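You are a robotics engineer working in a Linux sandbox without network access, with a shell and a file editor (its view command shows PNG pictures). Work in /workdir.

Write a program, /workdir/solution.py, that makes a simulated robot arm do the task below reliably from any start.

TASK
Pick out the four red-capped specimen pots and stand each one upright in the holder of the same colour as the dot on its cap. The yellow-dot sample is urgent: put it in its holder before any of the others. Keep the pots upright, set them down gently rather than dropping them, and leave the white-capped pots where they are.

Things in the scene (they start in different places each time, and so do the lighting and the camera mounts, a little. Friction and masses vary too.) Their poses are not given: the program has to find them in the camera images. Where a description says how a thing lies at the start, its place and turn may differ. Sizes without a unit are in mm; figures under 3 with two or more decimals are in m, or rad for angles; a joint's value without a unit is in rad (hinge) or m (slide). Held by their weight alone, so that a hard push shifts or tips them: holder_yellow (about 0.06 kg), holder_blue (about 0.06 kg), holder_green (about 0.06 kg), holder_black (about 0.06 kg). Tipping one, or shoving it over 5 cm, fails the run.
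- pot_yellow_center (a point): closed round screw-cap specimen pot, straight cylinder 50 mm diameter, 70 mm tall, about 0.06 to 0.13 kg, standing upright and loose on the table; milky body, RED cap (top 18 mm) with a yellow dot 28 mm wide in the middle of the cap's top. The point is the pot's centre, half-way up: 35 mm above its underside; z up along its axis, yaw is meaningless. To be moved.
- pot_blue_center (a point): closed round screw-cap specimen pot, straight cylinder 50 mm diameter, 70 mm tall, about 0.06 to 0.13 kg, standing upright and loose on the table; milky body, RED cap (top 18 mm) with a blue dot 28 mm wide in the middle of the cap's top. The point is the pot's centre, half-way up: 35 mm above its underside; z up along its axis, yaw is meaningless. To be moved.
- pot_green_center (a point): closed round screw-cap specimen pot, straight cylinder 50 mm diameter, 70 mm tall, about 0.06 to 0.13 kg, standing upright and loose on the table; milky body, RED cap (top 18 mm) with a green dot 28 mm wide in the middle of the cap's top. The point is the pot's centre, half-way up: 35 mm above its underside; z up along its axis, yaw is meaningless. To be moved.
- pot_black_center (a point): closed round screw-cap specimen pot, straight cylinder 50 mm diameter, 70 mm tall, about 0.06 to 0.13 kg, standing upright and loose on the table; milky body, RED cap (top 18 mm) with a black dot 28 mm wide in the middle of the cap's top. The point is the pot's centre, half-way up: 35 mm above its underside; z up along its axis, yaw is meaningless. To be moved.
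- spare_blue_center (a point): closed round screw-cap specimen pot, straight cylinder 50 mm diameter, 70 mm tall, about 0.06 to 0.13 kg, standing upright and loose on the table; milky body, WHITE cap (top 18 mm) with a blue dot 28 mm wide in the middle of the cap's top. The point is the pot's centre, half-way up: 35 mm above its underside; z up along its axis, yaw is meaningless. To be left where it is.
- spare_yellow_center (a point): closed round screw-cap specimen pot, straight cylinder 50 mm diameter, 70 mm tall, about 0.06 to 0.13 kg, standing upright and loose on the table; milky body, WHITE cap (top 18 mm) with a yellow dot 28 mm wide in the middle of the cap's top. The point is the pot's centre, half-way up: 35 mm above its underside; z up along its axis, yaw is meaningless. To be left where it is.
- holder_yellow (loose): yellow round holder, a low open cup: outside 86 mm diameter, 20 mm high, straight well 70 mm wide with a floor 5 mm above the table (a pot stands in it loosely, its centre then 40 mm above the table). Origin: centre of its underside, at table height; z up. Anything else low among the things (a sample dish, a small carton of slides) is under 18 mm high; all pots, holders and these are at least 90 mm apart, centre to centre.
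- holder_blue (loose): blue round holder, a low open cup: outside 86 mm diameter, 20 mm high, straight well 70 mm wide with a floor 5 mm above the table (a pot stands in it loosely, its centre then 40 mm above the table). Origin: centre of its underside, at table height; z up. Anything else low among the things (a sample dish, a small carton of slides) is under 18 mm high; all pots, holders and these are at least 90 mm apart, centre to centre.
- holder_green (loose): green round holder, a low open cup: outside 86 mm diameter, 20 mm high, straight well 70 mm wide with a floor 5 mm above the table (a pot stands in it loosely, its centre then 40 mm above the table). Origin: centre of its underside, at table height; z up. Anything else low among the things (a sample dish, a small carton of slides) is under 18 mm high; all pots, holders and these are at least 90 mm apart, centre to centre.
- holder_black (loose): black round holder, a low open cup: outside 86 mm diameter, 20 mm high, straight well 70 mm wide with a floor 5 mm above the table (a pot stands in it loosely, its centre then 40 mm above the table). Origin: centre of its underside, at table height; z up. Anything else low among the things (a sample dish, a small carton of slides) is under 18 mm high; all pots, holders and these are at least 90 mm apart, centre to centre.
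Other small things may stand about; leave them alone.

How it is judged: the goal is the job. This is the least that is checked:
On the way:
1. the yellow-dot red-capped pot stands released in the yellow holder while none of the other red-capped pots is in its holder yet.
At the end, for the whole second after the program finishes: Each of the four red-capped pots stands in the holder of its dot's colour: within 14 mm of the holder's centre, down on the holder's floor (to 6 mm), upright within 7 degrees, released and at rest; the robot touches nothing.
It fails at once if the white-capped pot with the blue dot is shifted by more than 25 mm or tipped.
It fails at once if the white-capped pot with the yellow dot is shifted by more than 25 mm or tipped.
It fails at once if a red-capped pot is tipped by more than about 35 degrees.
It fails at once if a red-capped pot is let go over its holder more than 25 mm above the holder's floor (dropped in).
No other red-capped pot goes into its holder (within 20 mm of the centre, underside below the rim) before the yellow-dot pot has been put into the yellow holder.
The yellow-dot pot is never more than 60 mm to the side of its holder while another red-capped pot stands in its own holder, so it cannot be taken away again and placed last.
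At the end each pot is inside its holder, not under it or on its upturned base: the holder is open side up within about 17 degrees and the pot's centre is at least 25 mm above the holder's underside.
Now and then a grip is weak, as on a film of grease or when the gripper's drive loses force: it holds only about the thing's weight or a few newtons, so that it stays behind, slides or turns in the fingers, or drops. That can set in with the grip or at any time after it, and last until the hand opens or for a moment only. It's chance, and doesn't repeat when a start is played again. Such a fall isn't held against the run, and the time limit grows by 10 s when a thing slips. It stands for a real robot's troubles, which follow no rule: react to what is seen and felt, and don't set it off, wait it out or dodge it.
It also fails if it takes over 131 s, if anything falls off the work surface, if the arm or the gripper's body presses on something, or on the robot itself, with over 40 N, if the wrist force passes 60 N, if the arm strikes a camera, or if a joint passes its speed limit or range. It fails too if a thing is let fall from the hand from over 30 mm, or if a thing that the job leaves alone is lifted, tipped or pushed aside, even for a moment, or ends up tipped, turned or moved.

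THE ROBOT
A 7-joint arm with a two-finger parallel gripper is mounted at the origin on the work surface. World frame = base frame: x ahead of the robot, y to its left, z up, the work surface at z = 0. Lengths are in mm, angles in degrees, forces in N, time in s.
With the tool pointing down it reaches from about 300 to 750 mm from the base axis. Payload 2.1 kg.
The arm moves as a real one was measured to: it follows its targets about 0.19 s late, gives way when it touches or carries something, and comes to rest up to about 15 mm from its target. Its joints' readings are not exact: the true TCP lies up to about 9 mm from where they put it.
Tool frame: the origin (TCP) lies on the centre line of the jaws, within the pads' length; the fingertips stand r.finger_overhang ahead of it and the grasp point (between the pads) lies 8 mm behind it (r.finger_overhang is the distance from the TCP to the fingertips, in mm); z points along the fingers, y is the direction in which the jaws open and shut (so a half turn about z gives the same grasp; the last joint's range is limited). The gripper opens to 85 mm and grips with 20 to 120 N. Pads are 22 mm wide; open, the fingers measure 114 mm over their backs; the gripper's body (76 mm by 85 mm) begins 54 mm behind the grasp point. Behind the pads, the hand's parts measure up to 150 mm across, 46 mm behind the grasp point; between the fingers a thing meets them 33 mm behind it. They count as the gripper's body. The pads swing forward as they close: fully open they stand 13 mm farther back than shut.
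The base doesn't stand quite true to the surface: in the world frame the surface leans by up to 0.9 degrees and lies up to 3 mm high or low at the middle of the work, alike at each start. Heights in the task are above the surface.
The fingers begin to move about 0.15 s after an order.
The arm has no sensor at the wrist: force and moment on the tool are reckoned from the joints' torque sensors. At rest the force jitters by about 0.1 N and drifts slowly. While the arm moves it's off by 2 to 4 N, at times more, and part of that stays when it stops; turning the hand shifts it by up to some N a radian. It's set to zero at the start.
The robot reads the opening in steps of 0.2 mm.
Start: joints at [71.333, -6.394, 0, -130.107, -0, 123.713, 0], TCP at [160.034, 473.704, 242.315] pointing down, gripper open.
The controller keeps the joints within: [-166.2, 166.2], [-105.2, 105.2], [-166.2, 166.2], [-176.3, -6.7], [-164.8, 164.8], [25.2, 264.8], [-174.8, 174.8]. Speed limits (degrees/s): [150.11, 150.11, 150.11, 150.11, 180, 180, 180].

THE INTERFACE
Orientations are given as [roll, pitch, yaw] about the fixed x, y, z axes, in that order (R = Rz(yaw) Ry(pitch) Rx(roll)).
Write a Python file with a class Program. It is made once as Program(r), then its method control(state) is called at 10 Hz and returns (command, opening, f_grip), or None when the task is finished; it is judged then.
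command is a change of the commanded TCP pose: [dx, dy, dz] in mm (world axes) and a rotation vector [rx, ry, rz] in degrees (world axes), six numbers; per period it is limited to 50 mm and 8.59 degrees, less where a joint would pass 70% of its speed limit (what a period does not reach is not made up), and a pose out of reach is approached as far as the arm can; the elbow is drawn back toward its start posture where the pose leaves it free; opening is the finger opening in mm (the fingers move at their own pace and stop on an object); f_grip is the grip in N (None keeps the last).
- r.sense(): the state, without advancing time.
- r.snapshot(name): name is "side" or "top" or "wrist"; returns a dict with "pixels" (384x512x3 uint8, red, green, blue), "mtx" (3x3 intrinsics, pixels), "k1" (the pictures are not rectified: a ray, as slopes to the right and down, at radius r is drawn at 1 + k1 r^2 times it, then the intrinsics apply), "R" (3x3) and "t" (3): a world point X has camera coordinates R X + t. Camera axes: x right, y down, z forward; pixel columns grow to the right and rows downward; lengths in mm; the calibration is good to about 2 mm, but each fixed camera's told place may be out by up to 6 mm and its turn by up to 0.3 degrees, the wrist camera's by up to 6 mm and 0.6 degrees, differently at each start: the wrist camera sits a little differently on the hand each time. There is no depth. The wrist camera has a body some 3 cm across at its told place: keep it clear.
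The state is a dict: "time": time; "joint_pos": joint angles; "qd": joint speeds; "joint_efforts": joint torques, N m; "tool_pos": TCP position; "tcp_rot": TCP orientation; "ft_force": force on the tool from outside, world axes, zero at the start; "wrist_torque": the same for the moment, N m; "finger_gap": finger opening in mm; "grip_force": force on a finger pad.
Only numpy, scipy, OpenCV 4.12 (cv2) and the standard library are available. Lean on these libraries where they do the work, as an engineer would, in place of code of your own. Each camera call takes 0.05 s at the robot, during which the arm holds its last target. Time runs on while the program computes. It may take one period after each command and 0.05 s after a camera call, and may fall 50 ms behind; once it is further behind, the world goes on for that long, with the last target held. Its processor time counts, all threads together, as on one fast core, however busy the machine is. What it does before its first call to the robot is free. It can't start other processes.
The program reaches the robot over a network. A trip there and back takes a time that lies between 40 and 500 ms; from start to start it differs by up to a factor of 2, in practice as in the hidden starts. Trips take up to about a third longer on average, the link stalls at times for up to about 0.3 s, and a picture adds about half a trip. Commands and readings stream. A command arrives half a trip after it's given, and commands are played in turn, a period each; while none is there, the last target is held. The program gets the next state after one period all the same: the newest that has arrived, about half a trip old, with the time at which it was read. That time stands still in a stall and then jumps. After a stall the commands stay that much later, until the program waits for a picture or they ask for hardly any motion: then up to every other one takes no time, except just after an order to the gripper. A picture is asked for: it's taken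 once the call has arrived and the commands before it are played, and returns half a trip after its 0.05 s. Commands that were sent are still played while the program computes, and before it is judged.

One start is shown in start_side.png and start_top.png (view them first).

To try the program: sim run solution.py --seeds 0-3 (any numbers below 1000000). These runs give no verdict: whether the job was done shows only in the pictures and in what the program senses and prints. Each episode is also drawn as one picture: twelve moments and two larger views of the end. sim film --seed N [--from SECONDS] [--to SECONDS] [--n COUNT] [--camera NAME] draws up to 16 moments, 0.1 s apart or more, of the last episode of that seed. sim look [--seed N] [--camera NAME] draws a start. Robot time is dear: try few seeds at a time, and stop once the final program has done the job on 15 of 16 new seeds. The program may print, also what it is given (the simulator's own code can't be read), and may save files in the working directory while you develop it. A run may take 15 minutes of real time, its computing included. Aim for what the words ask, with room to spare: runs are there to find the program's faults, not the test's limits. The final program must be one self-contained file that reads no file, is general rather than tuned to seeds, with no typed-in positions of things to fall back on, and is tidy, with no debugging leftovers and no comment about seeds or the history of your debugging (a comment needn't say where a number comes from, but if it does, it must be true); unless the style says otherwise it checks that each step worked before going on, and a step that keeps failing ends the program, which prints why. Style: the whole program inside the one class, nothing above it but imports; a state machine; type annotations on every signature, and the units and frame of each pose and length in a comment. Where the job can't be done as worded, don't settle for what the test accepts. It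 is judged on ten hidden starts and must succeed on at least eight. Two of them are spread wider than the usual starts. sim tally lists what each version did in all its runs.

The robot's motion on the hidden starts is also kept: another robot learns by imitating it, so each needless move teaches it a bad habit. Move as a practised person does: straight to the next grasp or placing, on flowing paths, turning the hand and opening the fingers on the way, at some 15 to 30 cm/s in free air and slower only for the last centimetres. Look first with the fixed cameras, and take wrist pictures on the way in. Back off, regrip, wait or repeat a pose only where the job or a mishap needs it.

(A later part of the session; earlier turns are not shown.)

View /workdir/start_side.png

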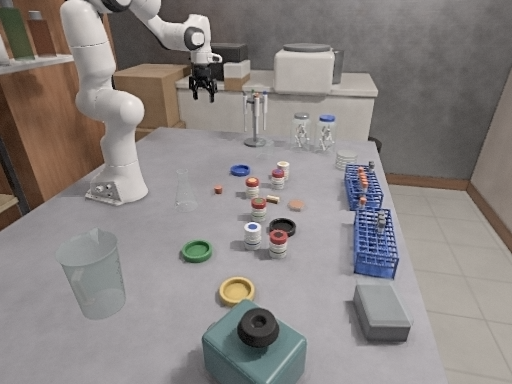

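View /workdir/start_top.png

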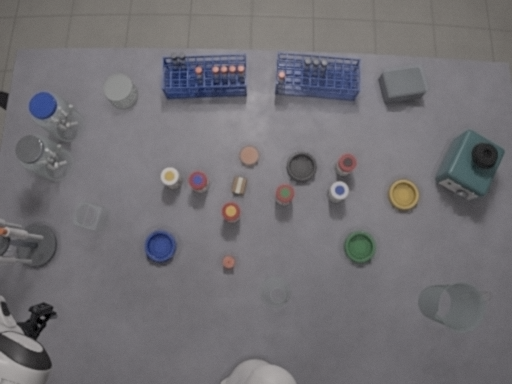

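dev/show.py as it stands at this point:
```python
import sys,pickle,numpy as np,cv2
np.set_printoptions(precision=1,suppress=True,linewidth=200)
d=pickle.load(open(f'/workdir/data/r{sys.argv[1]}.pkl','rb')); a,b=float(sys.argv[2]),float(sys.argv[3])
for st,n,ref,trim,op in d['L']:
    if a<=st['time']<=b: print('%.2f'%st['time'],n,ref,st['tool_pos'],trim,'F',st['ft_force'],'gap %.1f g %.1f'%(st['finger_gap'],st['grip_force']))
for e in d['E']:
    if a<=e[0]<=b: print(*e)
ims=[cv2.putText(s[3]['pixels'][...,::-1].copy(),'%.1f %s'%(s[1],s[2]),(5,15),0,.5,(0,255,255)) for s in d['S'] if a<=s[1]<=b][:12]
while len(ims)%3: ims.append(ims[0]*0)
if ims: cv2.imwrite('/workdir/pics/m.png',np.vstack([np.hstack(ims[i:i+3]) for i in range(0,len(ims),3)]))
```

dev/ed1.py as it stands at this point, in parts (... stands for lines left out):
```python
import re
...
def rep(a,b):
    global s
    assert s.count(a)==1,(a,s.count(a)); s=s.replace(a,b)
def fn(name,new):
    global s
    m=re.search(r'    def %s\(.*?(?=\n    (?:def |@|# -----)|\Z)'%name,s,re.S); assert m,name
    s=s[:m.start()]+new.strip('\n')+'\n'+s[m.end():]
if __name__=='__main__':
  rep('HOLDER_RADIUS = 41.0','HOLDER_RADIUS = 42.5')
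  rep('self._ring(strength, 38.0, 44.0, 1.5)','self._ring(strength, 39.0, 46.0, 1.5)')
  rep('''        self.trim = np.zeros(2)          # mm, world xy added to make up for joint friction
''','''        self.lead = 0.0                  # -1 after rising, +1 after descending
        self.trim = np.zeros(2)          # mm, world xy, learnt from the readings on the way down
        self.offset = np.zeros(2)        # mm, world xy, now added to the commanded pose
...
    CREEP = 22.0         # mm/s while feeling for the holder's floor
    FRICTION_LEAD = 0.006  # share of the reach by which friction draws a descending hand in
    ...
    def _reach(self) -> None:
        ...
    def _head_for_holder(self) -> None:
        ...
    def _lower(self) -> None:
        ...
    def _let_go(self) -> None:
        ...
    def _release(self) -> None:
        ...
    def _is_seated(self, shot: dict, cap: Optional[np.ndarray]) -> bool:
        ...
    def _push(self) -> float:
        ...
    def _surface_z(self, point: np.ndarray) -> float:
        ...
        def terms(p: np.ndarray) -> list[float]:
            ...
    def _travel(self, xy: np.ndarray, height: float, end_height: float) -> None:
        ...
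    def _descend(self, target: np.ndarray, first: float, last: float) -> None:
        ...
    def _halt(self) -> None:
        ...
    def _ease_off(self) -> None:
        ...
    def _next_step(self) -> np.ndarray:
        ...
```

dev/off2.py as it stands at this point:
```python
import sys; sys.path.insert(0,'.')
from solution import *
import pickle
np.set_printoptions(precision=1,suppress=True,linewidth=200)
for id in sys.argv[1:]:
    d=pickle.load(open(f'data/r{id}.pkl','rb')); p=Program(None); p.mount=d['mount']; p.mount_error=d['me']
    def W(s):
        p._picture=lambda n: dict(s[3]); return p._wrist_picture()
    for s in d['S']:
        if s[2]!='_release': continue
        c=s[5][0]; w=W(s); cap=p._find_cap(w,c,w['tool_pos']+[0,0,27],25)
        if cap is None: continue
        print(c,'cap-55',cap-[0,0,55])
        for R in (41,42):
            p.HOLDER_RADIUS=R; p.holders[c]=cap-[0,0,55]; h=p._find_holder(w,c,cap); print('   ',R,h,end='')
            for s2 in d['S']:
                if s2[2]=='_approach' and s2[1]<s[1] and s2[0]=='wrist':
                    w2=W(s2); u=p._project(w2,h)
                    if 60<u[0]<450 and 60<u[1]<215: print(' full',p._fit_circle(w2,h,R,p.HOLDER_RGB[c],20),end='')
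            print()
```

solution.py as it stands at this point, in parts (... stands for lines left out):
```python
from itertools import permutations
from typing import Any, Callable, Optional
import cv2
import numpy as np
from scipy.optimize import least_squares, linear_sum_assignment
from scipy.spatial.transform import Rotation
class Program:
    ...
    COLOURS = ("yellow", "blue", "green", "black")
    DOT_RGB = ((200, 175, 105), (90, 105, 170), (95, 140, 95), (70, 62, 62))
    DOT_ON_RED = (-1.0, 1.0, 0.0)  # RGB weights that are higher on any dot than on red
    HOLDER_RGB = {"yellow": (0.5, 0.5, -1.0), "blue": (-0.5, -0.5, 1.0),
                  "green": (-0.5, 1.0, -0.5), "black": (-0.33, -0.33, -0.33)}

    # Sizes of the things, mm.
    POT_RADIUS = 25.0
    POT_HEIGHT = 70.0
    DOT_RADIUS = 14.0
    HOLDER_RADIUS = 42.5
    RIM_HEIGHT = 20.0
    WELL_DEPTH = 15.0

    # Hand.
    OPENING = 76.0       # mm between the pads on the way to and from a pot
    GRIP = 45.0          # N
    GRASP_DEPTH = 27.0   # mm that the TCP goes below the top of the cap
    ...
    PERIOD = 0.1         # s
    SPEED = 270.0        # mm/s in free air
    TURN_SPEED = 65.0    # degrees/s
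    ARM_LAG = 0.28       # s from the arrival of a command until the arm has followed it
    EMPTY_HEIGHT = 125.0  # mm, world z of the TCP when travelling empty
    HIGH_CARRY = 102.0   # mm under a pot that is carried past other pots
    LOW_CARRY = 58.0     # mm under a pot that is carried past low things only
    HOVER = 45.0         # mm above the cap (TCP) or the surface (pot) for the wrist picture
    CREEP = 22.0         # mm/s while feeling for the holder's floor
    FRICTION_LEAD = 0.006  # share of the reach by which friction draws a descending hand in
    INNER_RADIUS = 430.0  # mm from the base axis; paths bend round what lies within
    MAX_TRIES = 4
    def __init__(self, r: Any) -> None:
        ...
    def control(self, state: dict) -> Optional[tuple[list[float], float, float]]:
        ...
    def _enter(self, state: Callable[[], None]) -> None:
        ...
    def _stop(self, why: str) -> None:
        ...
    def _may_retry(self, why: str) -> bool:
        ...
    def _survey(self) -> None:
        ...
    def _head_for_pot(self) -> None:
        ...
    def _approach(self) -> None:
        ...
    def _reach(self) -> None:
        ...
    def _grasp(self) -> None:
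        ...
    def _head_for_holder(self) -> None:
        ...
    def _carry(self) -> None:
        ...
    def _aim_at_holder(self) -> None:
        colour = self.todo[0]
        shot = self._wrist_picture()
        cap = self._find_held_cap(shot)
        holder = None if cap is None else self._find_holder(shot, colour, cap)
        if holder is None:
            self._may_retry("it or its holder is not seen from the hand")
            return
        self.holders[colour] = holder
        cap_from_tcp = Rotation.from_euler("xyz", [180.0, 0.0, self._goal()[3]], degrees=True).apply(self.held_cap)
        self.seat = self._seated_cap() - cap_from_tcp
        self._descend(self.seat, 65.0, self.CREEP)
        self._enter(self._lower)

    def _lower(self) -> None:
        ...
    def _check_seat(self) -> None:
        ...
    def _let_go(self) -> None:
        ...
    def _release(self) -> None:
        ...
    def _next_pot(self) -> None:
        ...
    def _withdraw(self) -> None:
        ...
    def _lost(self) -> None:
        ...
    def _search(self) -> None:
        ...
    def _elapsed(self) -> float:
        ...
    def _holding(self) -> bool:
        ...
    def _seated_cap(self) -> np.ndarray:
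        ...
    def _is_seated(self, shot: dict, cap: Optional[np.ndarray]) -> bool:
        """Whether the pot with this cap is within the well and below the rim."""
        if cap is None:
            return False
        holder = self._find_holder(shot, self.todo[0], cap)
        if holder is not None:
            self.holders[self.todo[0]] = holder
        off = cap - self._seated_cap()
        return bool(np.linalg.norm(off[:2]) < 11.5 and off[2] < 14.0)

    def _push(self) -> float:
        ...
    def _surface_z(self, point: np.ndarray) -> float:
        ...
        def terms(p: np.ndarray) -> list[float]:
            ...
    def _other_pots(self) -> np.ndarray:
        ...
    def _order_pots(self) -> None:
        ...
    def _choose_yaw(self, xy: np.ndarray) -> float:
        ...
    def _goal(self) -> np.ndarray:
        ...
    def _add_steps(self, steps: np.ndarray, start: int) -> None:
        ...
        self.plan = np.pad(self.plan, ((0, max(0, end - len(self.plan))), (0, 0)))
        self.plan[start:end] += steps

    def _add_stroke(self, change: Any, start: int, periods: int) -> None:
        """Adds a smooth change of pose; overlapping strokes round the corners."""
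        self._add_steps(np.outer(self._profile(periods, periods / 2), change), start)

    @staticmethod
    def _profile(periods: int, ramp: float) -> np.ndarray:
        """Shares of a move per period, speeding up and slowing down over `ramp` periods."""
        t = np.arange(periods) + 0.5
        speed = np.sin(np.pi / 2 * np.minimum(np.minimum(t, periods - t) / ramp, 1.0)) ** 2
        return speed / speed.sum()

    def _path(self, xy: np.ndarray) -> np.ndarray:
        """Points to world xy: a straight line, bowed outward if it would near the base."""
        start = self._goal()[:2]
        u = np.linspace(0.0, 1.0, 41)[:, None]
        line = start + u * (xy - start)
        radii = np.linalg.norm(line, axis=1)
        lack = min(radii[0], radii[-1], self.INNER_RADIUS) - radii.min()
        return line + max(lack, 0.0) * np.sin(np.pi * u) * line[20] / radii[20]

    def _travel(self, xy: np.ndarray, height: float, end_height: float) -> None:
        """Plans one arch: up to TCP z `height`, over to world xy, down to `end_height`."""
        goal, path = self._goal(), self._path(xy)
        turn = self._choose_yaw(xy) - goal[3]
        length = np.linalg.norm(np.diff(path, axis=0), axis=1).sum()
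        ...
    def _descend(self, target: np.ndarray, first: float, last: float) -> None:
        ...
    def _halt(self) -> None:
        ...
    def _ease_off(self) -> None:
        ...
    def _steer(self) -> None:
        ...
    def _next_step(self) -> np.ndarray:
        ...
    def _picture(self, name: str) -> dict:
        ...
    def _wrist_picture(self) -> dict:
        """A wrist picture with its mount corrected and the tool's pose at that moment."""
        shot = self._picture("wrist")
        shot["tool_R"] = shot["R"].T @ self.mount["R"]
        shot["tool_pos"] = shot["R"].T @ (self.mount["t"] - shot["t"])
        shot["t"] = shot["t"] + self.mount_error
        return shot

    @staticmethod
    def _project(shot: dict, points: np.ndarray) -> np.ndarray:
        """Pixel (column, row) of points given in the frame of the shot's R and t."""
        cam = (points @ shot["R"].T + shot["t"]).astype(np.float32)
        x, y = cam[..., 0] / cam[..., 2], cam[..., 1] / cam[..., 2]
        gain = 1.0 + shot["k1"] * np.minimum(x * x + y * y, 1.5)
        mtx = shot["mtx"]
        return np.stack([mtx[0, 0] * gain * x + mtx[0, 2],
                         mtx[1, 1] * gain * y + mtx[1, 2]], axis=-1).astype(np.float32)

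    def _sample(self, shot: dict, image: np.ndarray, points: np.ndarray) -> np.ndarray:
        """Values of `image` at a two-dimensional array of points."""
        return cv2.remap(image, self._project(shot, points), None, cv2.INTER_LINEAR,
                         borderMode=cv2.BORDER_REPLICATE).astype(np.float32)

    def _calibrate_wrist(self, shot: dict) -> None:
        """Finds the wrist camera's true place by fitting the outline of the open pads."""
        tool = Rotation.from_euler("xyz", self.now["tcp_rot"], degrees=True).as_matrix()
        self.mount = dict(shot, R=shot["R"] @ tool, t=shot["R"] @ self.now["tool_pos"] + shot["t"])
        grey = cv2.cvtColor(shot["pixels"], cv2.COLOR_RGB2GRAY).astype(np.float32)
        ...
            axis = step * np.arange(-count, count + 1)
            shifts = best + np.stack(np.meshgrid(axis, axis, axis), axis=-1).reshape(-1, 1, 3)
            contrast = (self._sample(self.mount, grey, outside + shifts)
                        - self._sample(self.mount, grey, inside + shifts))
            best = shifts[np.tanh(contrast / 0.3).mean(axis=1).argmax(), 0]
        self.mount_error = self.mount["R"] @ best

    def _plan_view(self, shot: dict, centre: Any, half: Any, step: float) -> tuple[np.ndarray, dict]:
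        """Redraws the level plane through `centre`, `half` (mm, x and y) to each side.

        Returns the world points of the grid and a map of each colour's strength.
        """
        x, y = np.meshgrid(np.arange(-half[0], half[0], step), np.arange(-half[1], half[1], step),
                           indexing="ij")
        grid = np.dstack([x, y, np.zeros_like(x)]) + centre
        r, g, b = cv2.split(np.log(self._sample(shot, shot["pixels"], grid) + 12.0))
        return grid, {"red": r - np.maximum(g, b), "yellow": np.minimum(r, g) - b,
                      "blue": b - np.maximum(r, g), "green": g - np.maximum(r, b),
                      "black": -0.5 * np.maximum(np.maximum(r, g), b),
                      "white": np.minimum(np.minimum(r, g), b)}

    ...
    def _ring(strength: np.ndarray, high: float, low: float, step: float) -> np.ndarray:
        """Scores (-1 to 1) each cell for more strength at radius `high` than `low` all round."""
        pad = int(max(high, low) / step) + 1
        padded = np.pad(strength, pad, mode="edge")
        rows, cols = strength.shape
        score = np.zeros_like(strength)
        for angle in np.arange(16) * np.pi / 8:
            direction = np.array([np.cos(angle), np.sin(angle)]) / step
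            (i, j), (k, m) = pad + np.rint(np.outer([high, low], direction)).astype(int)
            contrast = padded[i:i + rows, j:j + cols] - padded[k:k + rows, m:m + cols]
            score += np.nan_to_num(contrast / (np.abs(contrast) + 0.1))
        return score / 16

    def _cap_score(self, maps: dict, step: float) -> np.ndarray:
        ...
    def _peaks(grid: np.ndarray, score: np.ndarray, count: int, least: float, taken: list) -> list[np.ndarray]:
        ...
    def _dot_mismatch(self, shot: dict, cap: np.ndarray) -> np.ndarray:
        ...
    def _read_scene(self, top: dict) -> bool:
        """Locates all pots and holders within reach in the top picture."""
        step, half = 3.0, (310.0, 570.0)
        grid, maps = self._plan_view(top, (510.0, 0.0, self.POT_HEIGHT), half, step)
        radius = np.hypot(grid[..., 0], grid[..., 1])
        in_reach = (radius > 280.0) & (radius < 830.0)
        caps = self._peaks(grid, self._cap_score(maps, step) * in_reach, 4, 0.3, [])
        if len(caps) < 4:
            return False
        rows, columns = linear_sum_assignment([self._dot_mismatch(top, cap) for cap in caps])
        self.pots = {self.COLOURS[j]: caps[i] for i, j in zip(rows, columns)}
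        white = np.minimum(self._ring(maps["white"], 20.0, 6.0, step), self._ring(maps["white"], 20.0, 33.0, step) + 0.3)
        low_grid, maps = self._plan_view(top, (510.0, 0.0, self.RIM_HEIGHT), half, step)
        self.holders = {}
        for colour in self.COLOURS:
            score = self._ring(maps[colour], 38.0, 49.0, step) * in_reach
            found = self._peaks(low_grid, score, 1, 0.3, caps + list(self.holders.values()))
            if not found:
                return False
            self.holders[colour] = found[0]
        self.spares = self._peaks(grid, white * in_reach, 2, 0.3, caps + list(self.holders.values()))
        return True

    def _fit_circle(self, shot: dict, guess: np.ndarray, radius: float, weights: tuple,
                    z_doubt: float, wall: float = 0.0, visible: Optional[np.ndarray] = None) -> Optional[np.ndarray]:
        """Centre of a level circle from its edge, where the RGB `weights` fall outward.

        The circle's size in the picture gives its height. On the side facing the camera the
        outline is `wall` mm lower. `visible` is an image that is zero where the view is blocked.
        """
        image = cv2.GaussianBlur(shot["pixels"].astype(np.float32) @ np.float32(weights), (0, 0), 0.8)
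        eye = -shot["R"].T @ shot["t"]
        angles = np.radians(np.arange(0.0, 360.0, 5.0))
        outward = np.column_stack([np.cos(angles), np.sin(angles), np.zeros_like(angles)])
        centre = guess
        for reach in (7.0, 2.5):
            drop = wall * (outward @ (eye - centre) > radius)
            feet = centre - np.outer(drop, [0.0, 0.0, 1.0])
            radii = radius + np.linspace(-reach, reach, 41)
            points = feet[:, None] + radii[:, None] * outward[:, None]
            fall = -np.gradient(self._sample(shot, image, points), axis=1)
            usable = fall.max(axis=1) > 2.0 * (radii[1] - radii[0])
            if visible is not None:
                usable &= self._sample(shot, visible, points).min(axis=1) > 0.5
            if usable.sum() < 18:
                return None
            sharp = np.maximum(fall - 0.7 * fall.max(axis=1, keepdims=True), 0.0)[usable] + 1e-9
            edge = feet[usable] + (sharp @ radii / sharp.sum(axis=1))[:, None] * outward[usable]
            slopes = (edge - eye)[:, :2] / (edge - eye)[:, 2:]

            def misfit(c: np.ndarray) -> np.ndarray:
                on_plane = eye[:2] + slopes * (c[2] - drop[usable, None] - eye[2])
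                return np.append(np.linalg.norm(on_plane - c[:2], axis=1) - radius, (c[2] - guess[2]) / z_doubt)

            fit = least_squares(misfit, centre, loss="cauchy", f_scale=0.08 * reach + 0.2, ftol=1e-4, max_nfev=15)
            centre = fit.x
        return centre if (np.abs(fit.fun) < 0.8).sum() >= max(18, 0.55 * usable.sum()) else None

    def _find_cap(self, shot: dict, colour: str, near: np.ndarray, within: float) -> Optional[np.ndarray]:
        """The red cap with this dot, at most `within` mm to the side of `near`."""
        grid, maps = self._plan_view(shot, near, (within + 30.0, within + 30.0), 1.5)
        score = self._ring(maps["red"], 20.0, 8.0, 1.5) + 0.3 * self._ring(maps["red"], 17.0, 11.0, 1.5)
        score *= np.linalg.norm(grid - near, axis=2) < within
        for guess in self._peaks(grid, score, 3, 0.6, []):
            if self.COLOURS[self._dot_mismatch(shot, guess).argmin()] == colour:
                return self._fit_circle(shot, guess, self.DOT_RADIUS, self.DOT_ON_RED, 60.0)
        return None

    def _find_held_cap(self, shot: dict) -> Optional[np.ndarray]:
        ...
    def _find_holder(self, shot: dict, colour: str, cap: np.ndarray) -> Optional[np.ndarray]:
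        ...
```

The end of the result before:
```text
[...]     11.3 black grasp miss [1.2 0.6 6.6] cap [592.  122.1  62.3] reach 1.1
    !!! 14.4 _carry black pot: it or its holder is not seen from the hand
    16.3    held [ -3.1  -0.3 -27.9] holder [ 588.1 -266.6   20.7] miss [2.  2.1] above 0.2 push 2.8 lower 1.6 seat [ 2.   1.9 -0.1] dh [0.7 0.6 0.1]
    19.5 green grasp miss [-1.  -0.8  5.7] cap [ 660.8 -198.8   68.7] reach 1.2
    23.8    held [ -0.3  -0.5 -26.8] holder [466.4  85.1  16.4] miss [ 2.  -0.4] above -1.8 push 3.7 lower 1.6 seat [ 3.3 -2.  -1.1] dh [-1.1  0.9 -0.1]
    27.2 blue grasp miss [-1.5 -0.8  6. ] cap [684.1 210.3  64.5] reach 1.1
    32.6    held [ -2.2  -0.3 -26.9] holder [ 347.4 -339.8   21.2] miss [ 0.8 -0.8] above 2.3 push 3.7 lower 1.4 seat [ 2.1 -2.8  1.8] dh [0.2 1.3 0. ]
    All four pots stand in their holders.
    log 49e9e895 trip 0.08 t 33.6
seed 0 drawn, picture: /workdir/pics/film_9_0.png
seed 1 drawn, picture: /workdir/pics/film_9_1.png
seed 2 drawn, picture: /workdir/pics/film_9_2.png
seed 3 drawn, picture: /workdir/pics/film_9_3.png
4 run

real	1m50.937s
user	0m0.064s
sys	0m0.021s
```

```bash
cd /workdir; python3 dev/show.py 6a44e9c3 36.5 40.1 | tail -32; cp pics/m.png pics/a.png; python3 dev/show.py 6a5f571b 34.5 37.5|grep holder; cp pics/m.png pics/b.png; python3 dev/show.py 49e9e895 14.3 17 | grep holder; python3 -c "
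import cv2,numpy as np
cv2.imwrite('pics/m.png',np.vstack([cv2.imread(f'pics/{n}.png') for n in 'abm']))"
```

View /workdir/pics/m.png

```text
36.77 _lower [705.  -45.3  86.9 -42.7] [693.5 -40.8  91.2] [ 4.5 -0.3] F [-3.   2.5 -2.7] gap 49.1 g 46.9
37.07 _lower [707.6 -49.3  84.7 -42.7] [698.1 -41.1  80.7] [ 5.  -0.3] F [-4.4  1.9  0.1] gap 49.1 g 46.9
37.17 _lower [708.3 -50.5  79.2 -42.7] [699.9 -41.2  82.5] [ 5.3 -0.3] F [-4.3  2.2 -1.8] gap 49.1 g 46.9
37.27 _lower [708.3 -50.5  74.1 -42.7] [701.3 -41.4  83.7] [ 5.7 -0.5] F [-4.6  2.7 -1.4] gap 49.1 g 46.9
37.37 _lower [708.3 -50.5  69.5 -42.7] [703.3 -42.8  84.3] [ 5.9 -1. ] F [-4.7  3.  -1.1] gap 49.1 g 46.9
37.48 _lower [708.3 -50.5  65.2 -42.7] [705.3 -45.6  82.6] [ 6.2 -1.6] F [-4.3  2.2 -0.5] gap 49.1 g 46.9
37.57 _lower [708.3 -50.5  61.3 -42.7] [705.6 -47.7  78.6] [ 6.6 -2. ] F [-4.8  2.7 -0.4] gap 49.1 g 46.9
37.67 _lower [708.3 -50.5  57.9 -42.7] [705.  -48.8  72.8] [ 7.  -2.1] F [-4.3  1.8 -0.9] gap 49.1 g 46.9
37.77 _lower [708.3 -50.5  54.8 -42.7] [704.6 -49.1  67.2] [ 7.6 -2.2] F [-4.2  1.8 -0.4] gap 49.1 g 46.9
37.86 _lower [708.3 -50.5  52.2 -42.7] [704.8 -49.1  62.8] [ 8.1 -2.3] F [-4.9  3.  -1.1] gap 49.1 g 46.9
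37.96 _lower [708.3 -50.5  49.9 -42.7] [706.1 -49.5  61.4] [ 8.3 -2.3] F [-4.2  3.3  0.5] gap 49.1 g 46.9
38.08 _check_seat [708.3 -50.5  55.5 -42.7] [706.9 -49.7  61.1] [ 7.4 -2.2] F [-5.1  3.   3.3] gap 49.1 g 47.4
38.17 _release [708.3 -50.5  58.3 -42.7] [707.3 -49.8  61. ] [ 7.4 -2.2] F [-5.7  3.   5.3] gap 49.1 g 47.4
38.48 _release [708.3 -50.5  61.  -42.7] [707.9 -49.8  61. ] [ 7.4 -2.2] F [-4.4  2.3  3.3] gap 49.1 g 47.4
38.58 _approach [708.3 -50.5  63.7 -42.7] [707.9 -49.8  61. ] [ 6.3 -1.9] F [-4.6  2.4  3. ] gap 49.1 g 47.4
38.86 _approach [708.3 -50.5  79.1 -42.7] [707.9 -49.8  60.6] [ 3.2 -1.4] F [-3.8  2.3  0.5] gap 76.0 g 0.0
38.92 _approach [708.4 -50.5  97.2 -42.7] [708.1 -49.8  60.8] [ 0.4 -1.1] F [-3.7  2.2  0.5] gap 76.0 g 0.0
38.92 _approach [709.  -50.8 112.6 -42.7] [708.1 -49.8  60.8] [-0.  -0.9] F [-3.7  2.2  0.5] gap 76.0 g 0.0
39.17 _approach [709.6 -51.2 115.3 -42.7] [710.2 -50.   63.3] [-0.3 -0.7] F [-4.4  3.  -0.5] gap 76.0 g 0.0
39.27 _approach [709.7 -51.2 115.3 -42.7] [712.2 -50.1  67.9] [-0.6 -0.6] F [-4.7  2.1 -0.4] gap 76.0 g 0.0
39.37 _approach [709.7 -51.2 115.3 -42.7] [713.7 -50.2  72.1] [-0.8 -0.5] F [-4.3  2.7 -1. ] gap 76.0 g 0.0
39.47 _approach [709.7 -51.2 115.3 -42.7] [715.3 -50.3  80.2] [-1.  -0.4] F [-4.4  3.1 -1.5] gap 76.0 g 0.0
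39.58 _search [709.7 -51.2 115.3 -42.7] [715.7 -50.3  94. ] [-1.  -0.4] F [-3.9  2.7 -0.7] gap 76.0 g 0.0
36.6667 cap black [686.3 -41.5 152.6] [682.5 -38.4 153.6] 0.012001821999999995
36.6667 holder black [701. -39.  20.] None 0.016006501999999978
36.975 cap black [691.4 -37.9 108.3] [691.8 -38.4 107.2] 0.01245076299999992
36.975 holder black [701. -39.  20.] [705.  -47.9  20. ] 0.021064616999999952
38.3833 cap black [704.9 -47.2  87.9] [705.  -47.3  87.9] 0.02682614300000008
38.3833 holder black [705.  -47.9  20. ] None 0.034956341
38.75 cap black [705.1 -47.3  87.9] [709.7 -51.2  84.2] 0.012551623999999872
38.75 holder black [705.  -47.9  20. ] [716.6 -61.4  20.2] 0.022349941999999956
40.0 cap black [709.7 -51.2  84.2] None 0.0015476240000000807
34.6333 holder black [ 512. -102.   20.] None 0.013037288000000036
34.9667 holder black [ 512. -102.   20.] [ 510.6 -106.4   18.9] 0.01200284000000007
36.925 holder black [ 510.6 -106.4   18.9] None 0.014726346999999862
14.4 holder black [ 587. -261.   20.] None 0.01578940299999987
14.65 holder black [ 587. -261.   20.] [ 588.1 -266.6   20.7] 0.019737410999999927
16.7833 holder black [ 588.1 -266.6   20.7] [ 588.7 -266.    20.8] 0.01200269800000009
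```

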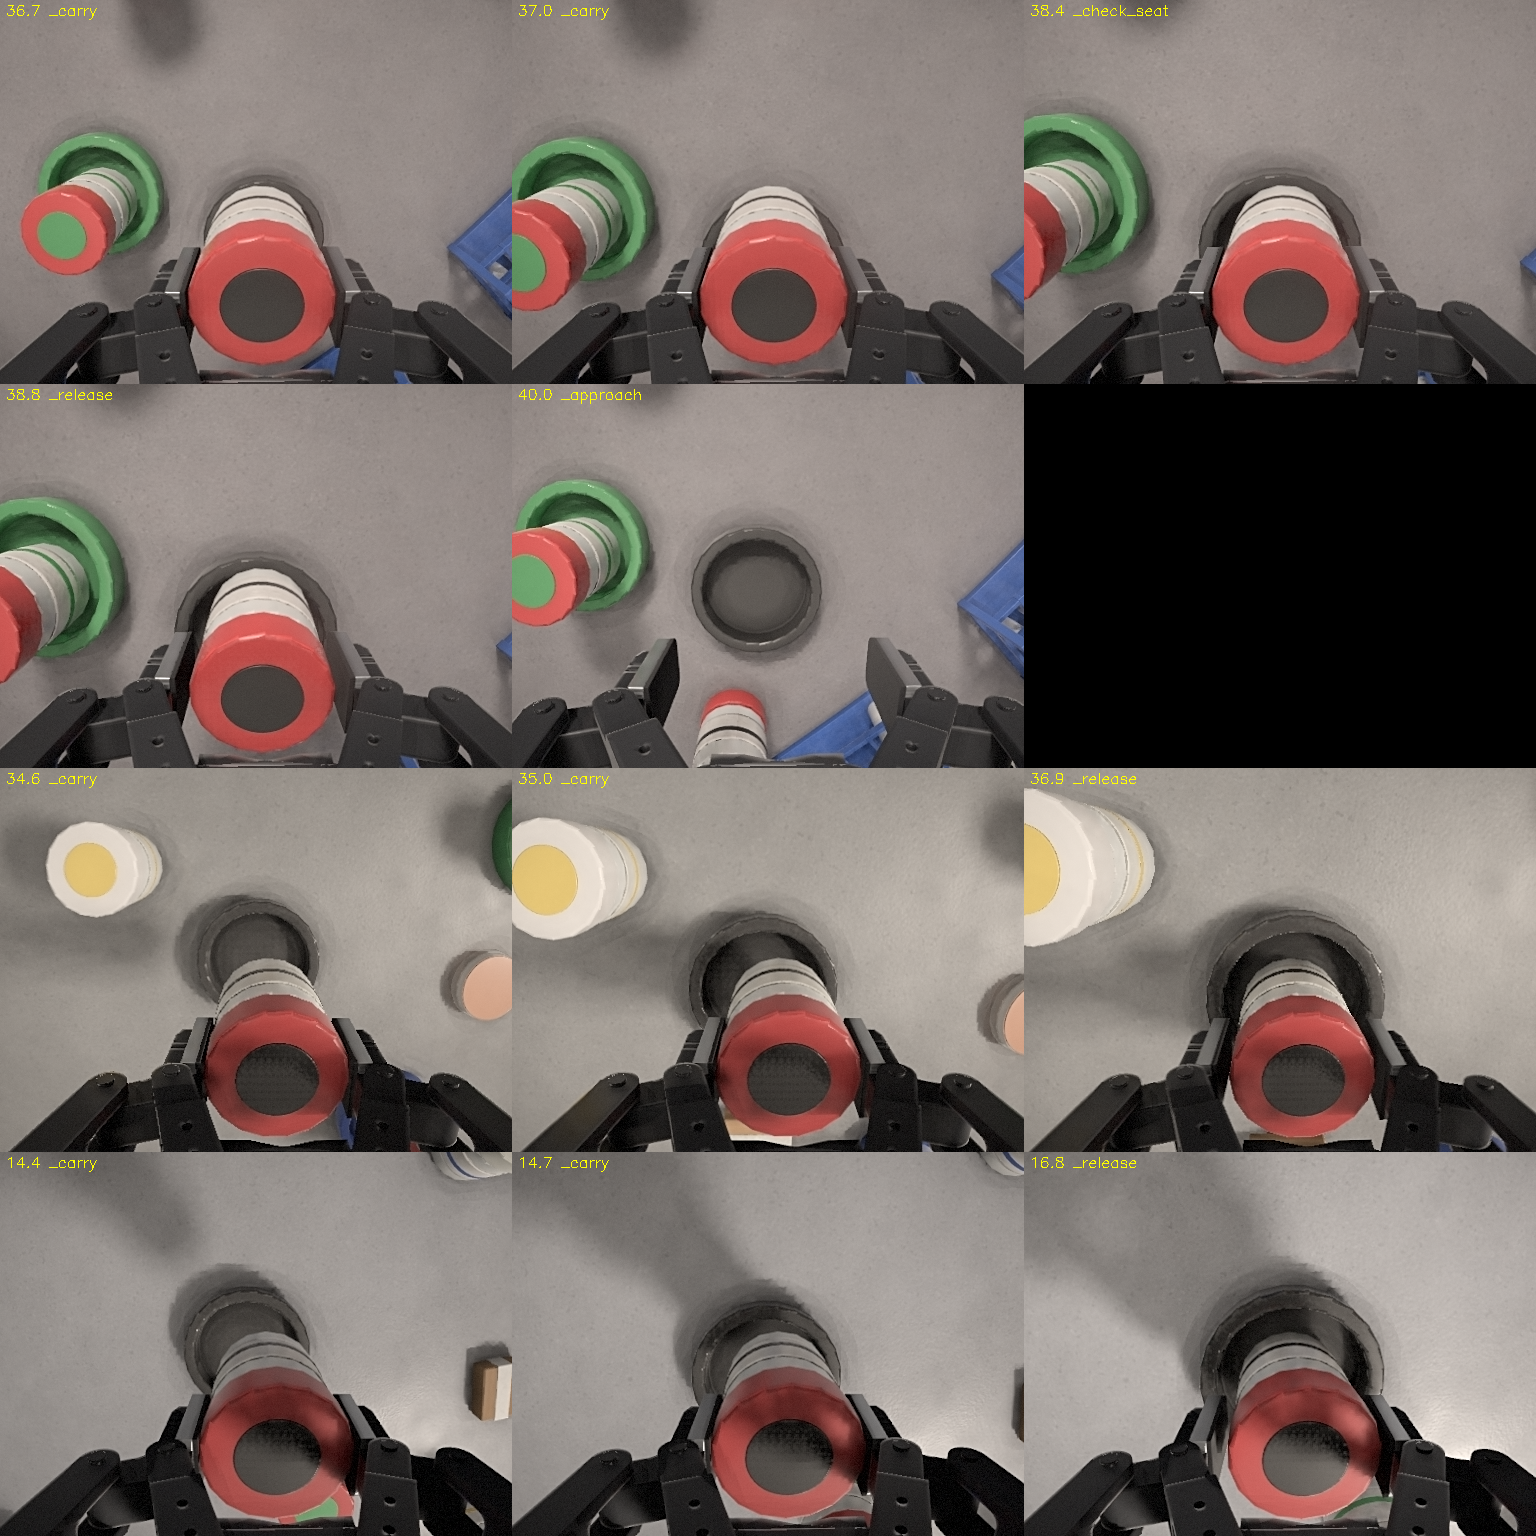

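```bash
cd /workdir; cat > dev/ed2.py <<'E'
import re
src=open('dev/ed1.py').read().split("if __name__")[0]; exec(src)
fn('_fit_circle','''
    def _fit_dot(self, shot: dict, guess: np.ndarray) -> Optional[np.ndarray]:
        """Centre of a cap's dot from its edge; its size in the picture gives the height."""
        pixels = shot["pixels"].astype(np.float32)
        redness = cv2.GaussianBlur(pixels[..., 0] - pixels[..., 1], (0, 0), 0.8)
        eye, outward, centre = -shot["R"].T @ shot["t"], self._circle(72), guess
        for reach in (7.0, 2.5):
            radii = self.DOT_RADIUS + np.linspace(-reach, reach, 41)
            profiles = self._sample(shot, redness, centre + radii[:, None] * outward[:, None])
            rise = np.gradient(profiles, radii, axis=1)
            clear = rise.max(axis=1) > 3.0
            if clear.sum() < 30:
                return None
            weight = np.maximum(rise - 0.7 * rise.max(axis=1, keepdims=True), 0.0)[clear]
            rays = centre + (weight @ radii / weight.sum(axis=1))[:, None] * outward[clear] - eye

            def misfit(c: np.ndarray) -> np.ndarray:
                edge = eye[:2] + rays[:, :2] * (c[2] - eye[2]) / rays[:, 2:]
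                return np.linalg.norm(edge - c[:2], axis=1) - self.DOT_RADIUS

            fit = least_squares(misfit, centre, loss="cauchy", f_scale=0.08 * reach + 0.2,
                                ftol=1e-4, max_nfev=15)
            centre = fit.x
        return centre if (np.abs(fit.fun) < 0.6).sum() >= 40 else None

    @staticmethod
    def _circle(count: int) -> np.ndarray:
        """Level unit vectors spread evenly round a circle."""
        angles = 2 * np.pi * np.arange(count) / count
        return np.column_stack([np.cos(angles), np.sin(angles), np.zeros(count)])
''')
rep("self._fit_circle(shot, guess, self.DOT_RADIUS, self.DOT_ON_RED, 60.0)","self._fit_dot(shot, guess)")
s=re.sub(r'    DOT_ON_RED = .*?\n\n','\n',s,flags=re.S,count=1)
rep("    HOLDER_RADIUS = 42.5\n","    RIM_RADII = (42.3, 34.3)  # outer and inner edge as they show in the pictures\n")
fn('_find_holder','''
    def _unblocked(self, shot: dict, cap: np.ndarray) -> np.ndarray:
        """An image that is 0 where the fingers or the pot with this cap block the view, else 1."""
        ring = cap + (self.POT_RADIUS + 1.0) * self._circle(24)
        pot = np.vstack([ring, ring - [0.0, 0.0, self.POT_HEIGHT]])
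        # Corners of a box round both fingers, mm, tool frame.
        fingers = np.array([[x, side * y, z] for x in (-12, 60) for side in (-1, 1)
                            for y, z in ((42, 11), (65, -35))])
        image = np.ones(shot["pixels"].shape[:2], np.float32)
        for body in (pot, shot["tool_pos"] + fingers @ shot["tool_R"].T):
            cv2.fillConvexPoly(image, cv2.convexHull(self._project(shot, body).astype(np.int32)), 0.0)
        return image

    def _find_holder(self, shot: dict, near: np.ndarray, cap: np.ndarray) -> Optional[np.ndarray]:
        """The holder's rim at the height of `near`, from what the pot with this cap leaves in view.

        Votes for the centre of two concentric edges, whichever side of them is the darker.
        """
        step, reach = 0.7, 40  # mm per cell; cells searched to each side
        half = int(self.RIM_RADII[0] / step) + reach + 4
        grid = self._grid(near, (half, half), step)
        view = cv2.GaussianBlur(np.log(self._sample(shot, shot["pixels"], grid) + 12.0), (0, 0), 1.0)
        free = cv2.erode(self._sample(shot, self._unblocked(shot, cap), grid), np.ones((5, 5))) > 0.5
        gx, gy = np.gradient(view, step, axis=(0, 1))
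        weight = free / ((gx * gx + gy * gy).sum(axis=2) + 0.002)
        # Edge directions as doubled angles, so that opposite slopes count alike.
        along, across = weight * (gx * gx - gy * gy).sum(axis=2), weight * 2 * (gx * gy).sum(axis=2)
        score, seen = np.zeros((2, 2 * reach + 1, 2 * reach + 1), np.float32)
        outward = self._circle(90)
        for radius in self.RIM_RADII:
            for (c, s, _), (i, j, _) in zip(outward, np.rint(half + outward * radius / step).astype(int)):
                window = np.s_[i - reach:i + reach + 1, j - reach:j + reach + 1]
                score += float(c * c - s * s) * along[window] + float(2 * c * s) * across[window]
                seen += free[window]
        score = cv2.GaussianBlur(score, (0, 0), 1.2) / (seen + 20.0)
        i, j = np.unravel_index(score.argmax(), score.shape)
        self.dbg = (round(float(score[i, j]),2), seen[i, j])
        if score[i, j] < 0.25 or seen[i, j] < 36:
            return None
        return grid[half - reach + i, half - reach + j]
''')
fn('_plan_view','''
    @staticmethod
    def _grid(centre: Any, cells: tuple[int, int], step: float) -> np.ndarray:
        """Level grid of world points, `step` mm apart and `cells` (x, y) to each side of `centre`."""
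        x, y = np.mgrid[-cells[0]:cells[0] + 1, -cells[1]:cells[1] + 1] * step
        return np.dstack([x, y, np.zeros_like(x)]) + centre

    def _colour_maps(self, shot: dict, grid: np.ndarray) -> dict[str, np.ndarray]:
        """The strength of each colour at the grid's points."""
        r, g, b = cv2.split(np.log(self._sample(shot, shot["pixels"], grid) + 12.0))
        return {"red": r - np.maximum(g, b), "yellow": np.minimum(r, g) - b,
                "blue": b - np.maximum(r, g), "green": g - np.maximum(r, b),
                "black": -0.5 * np.maximum(np.maximum(r, g), b),
                "white": np.minimum(np.minimum(r, g), b)}
''')
rep("np.nan_to_num(contrast / (np.abs(contrast) + 0.1))","contrast / (np.abs(contrast) + 0.1)")
rep('''        step, half = 3.0, (310.0, 570.0)
        grid, maps = self._plan_view(top, (510.0, 0.0, self.POT_HEIGHT), half, step)
''','''        step = 3.0
        grid = self._grid((510.0, 0.0, self.POT_HEIGHT), (105, 190), step)
        maps = self._colour_maps(top, grid)
''')
rep('''        low_grid, maps = self._plan_view(top, (510.0, 0.0, self.RIM_HEIGHT), half, step)
''','''        low_grid = grid - [0.0, 0.0, self.POT_HEIGHT - self.RIM_HEIGHT]
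        maps = self._colour_maps(top, low_grid)
''')
rep('''        grid, maps = self._plan_view(shot, near, (within + 30.0, within + 30.0), 1.5)
''','''        cells = int((within + 22.0) / 1.5)
        grid = self._grid(near, (cells, cells), 1.5)
        maps = self._colour_maps(shot, grid)
''')
open('solution.py','w').write(s)
E
cp solution.py dev/v2.py; python3 dev/ed2.py
cat > dev/off4.py <<'E'
import sys; sys.path.insert(0,'.')
from solution import *
import pickle,time
np.set_printoptions(precision=1,suppress=True,linewidth=200)
out=[]
for id in sys.argv[1:]:
    d=pickle.load(open(f'data/r{id}.pkl','rb')); p=Program(None); p.mount=d['mount']; p.mount_error=d['me']
    def W(s):
        p._picture=lambda n: dict(s[3]); return p._wrist_picture()
    for s in d['S']:
        if s[2] not in('_release','_carry','_check_seat','_lower'): continue
        c=s[5][0]; w=W(s); cap=p._find_cap(w,c,w['tool_pos']+[0,0,27],25)
        if cap is None: print('nocap',id,s[1]); continue
        near=d['holders'][c]+[6,-5,0]; near[2]=min(d['pots'][c][2]-55,21 if near[1]>-200 else 27)
        t=time.time(); h=p._find_holder(w,near,cap); print(id,s[1],s[2],c,h,p.dbg,'%.3f'%(time.time()-t))
        if c=='black':
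            im=w['pixels'][...,::-1].copy()
            if h is not None:
                for r in p.RIM_RADII:
                    for u in p._project(w,h+r*p._circle(40)): cv2.circle(im,(int(u[0]+.5),int(u[1]+.5)),0,(255,255,0),-1)
            out.append(cv2.resize(im[90:290,150:380],None,fx=1.4,fy=1.4))
while len(out)%5: out.append(out[0]*0)
cv2.imwrite('pics/m.png',np.vstack([np.hstack(out[i:i+5]) for i in range(0,len(out),5)]))
E
python3 dev/off4.py 374bd4d9 4f69bd77 6a44e9c3 6a5f571b 49e9e895
```

View /workdir/pics/m.png

```text
374bd4d9 6.8667 _carry yellow [631.8  72.   16.9] (0.75, np.float32(118.0)) 0.024
374bd4d9 9.025 _release yellow [629.7  75.5  16.9] (0.7, np.float32(67.0)) 0.015
374bd4d9 14.825 _carry green [417.5 124.9  14.3] (0.71, np.float32(139.0)) 0.014
374bd4d9 17.3917 _release green [415.4 127.7  14.3] (0.65, np.float32(91.0)) 0.019
374bd4d9 22.7333 _carry black [584.7 204.   13.1] (0.62, np.float32(71.0)) 0.014
374bd4d9 25.2583 _lower black [584.  206.1  13.1] (0.6, np.float32(96.0)) 0.017
374bd4d9 26.0 _release black [584.  206.1  13.1] (0.59, np.float32(96.0)) 0.017
374bd4d9 32.05 _carry blue [610.5 340.7  12.1] (0.6, np.float32(47.0)) 0.016
374bd4d9 33.7083 _lower blue [609.8 342.8  12.1] (0.71, np.float32(107.0)) 0.019
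374bd4d9 34.6167 _carry blue [615.4 344.2  12.1] (0.72, np.float32(110.0)) 0.020
374bd4d9 36.7417 _release blue [614.  344.2  12.1] (0.64, np.float32(64.0)) 0.014
4f69bd77 7.075 _carry yellow [630.8  73.7  17.1] (0.74, np.float32(118.0)) 0.023
4f69bd77 8.925 _release yellow [629.4  75.1  17.1] (0.69, np.float32(82.0)) 0.015
4f69bd77 15.175 _carry green [417.1 126.2  14.6] (0.68, np.float32(115.0)) 0.014
4f69bd77 17.1417 _release green [415.7 128.3  14.6] (0.66, np.float32(92.0)) 0.020
4f69bd77 23.1333 _carry black [585.5 204.3  13.2] (0.55, np.float32(90.0)) 0.015
4f69bd77 25.575 _release black [584.8 205.7  13.2] (0.59, np.float32(92.0)) 0.016
4f69bd77 31.3333 _carry blue [609.9 341.6  12.3] (0.68, np.float32(94.0)) 0.016
4f69bd77 33.5583 _release blue [608.5 342.3  12.3] (0.69, np.float32(92.0)) 0.016
6a44e9c3 9.6833 _carry yellow [615.2 232.8  15.5] (0.67, np.float32(67.0)) 0.019
6a44e9c3 11.9833 _release yellow [614.5 232.8  15.5] (0.71, np.float32(86.0)) 0.026
6a44e9c3 19.8333 _carry blue [ 420.6 -434.2   23.1] (0.67, np.float32(82.0)) 0.018
6a44e9c3 22.1667 _release blue [ 420.6 -432.8   23.1] (0.69, np.float32(94.0)) 0.018
6a44e9c3 29.1667 _carry green [ 613.5 -122.8   19.2] (0.61, np.float32(56.0)) 0.027
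6a44e9c3 31.3833 _release green [ 612.1 -121.4   19.2] (0.67, np.float32(90.0)) 0.019
6a44e9c3 36.6667 _carry black None (0.33, np.float32(35.0)) 0.019
6a44e9c3 36.975 _carry black None (0.23, np.float32(6.0)) 0.021
6a44e9c3 38.3833 _check_seat black [713.5 -58.   21. ] (0.52, np.float32(36.0)) 0.019
6a44e9c3 38.75 _release black [713.5 -58.7  21. ] (0.57, np.float32(49.0)) 0.020
6a5f571b 10.3 _carry yellow [454.2 274.4  14. ] (0.73, np.float32(103.0)) 0.020
6a5f571b 12.375 _release yellow [452.8 274.4  14. ] (0.7, np.float32(88.0)) 0.019
6a5f571b 17.6083 _carry blue [658.5  -7.1  16.6] (0.7, np.float32(105.0)) 0.019
6a5f571b 19.7 _release blue [657.8  -6.4  16.6] (0.7, np.float32(93.0)) 0.021
6a5f571b 25.3583 _carry green [438.  118.1  14.9] (0.64, np.float32(113.0)) 0.019
6a5f571b 27.4917 _release green [436.6 118.1  14.9] (0.66, np.float32(92.0)) 0.020
6a5f571b 34.6333 _carry black [ 508.2 -106.5   18.4] (0.56, np.float32(110.0)) 0.023
6a5f571b 34.9667 _carry black [ 508.2 -106.5   18.4] (0.59, np.float32(88.0)) 0.019
6a5f571b 36.925 _release black [ 508.2 -105.8   18.4] (0.59, np.float32(90.0)) 0.016
49e9e895 6.65 _carry yellow [545.2 217.3  14. ] (0.71, np.float32(87.0)) 0.020
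49e9e895 8.7417 _release yellow [543.1 217.3  14. ] (0.6, np.float32(92.0)) 0.021
49e9e895 14.4 _carry black [ 587.7 -267.5   20.7] (0.5, np.float32(94.0)) 0.020
49e9e895 14.65 _carry black [ 578.6 -278.    20.7] (0.47, np.float32(90.0)) 0.018
49e9e895 16.7833 _release black [ 587.  -266.1   20.7] (0.57, np.float32(88.0)) 0.026
49e9e895 22.125 _carry green [464.3  84.4  15.2] (0.58, np.float32(100.0)) 0.016
49e9e895 24.1167 _release green [462.9  85.1  15.2] (0.6, np.float32(88.0)) 0.023
49e9e895 31.1917 _carry blue [ 344.4 -339.2   23. ] (0.68, np.float32(107.0)) 0.018
49e9e895 32.9667 _release blue [ 344.4 -337.8   23. ] (0.65, np.float32(90.0)) 0.020
```

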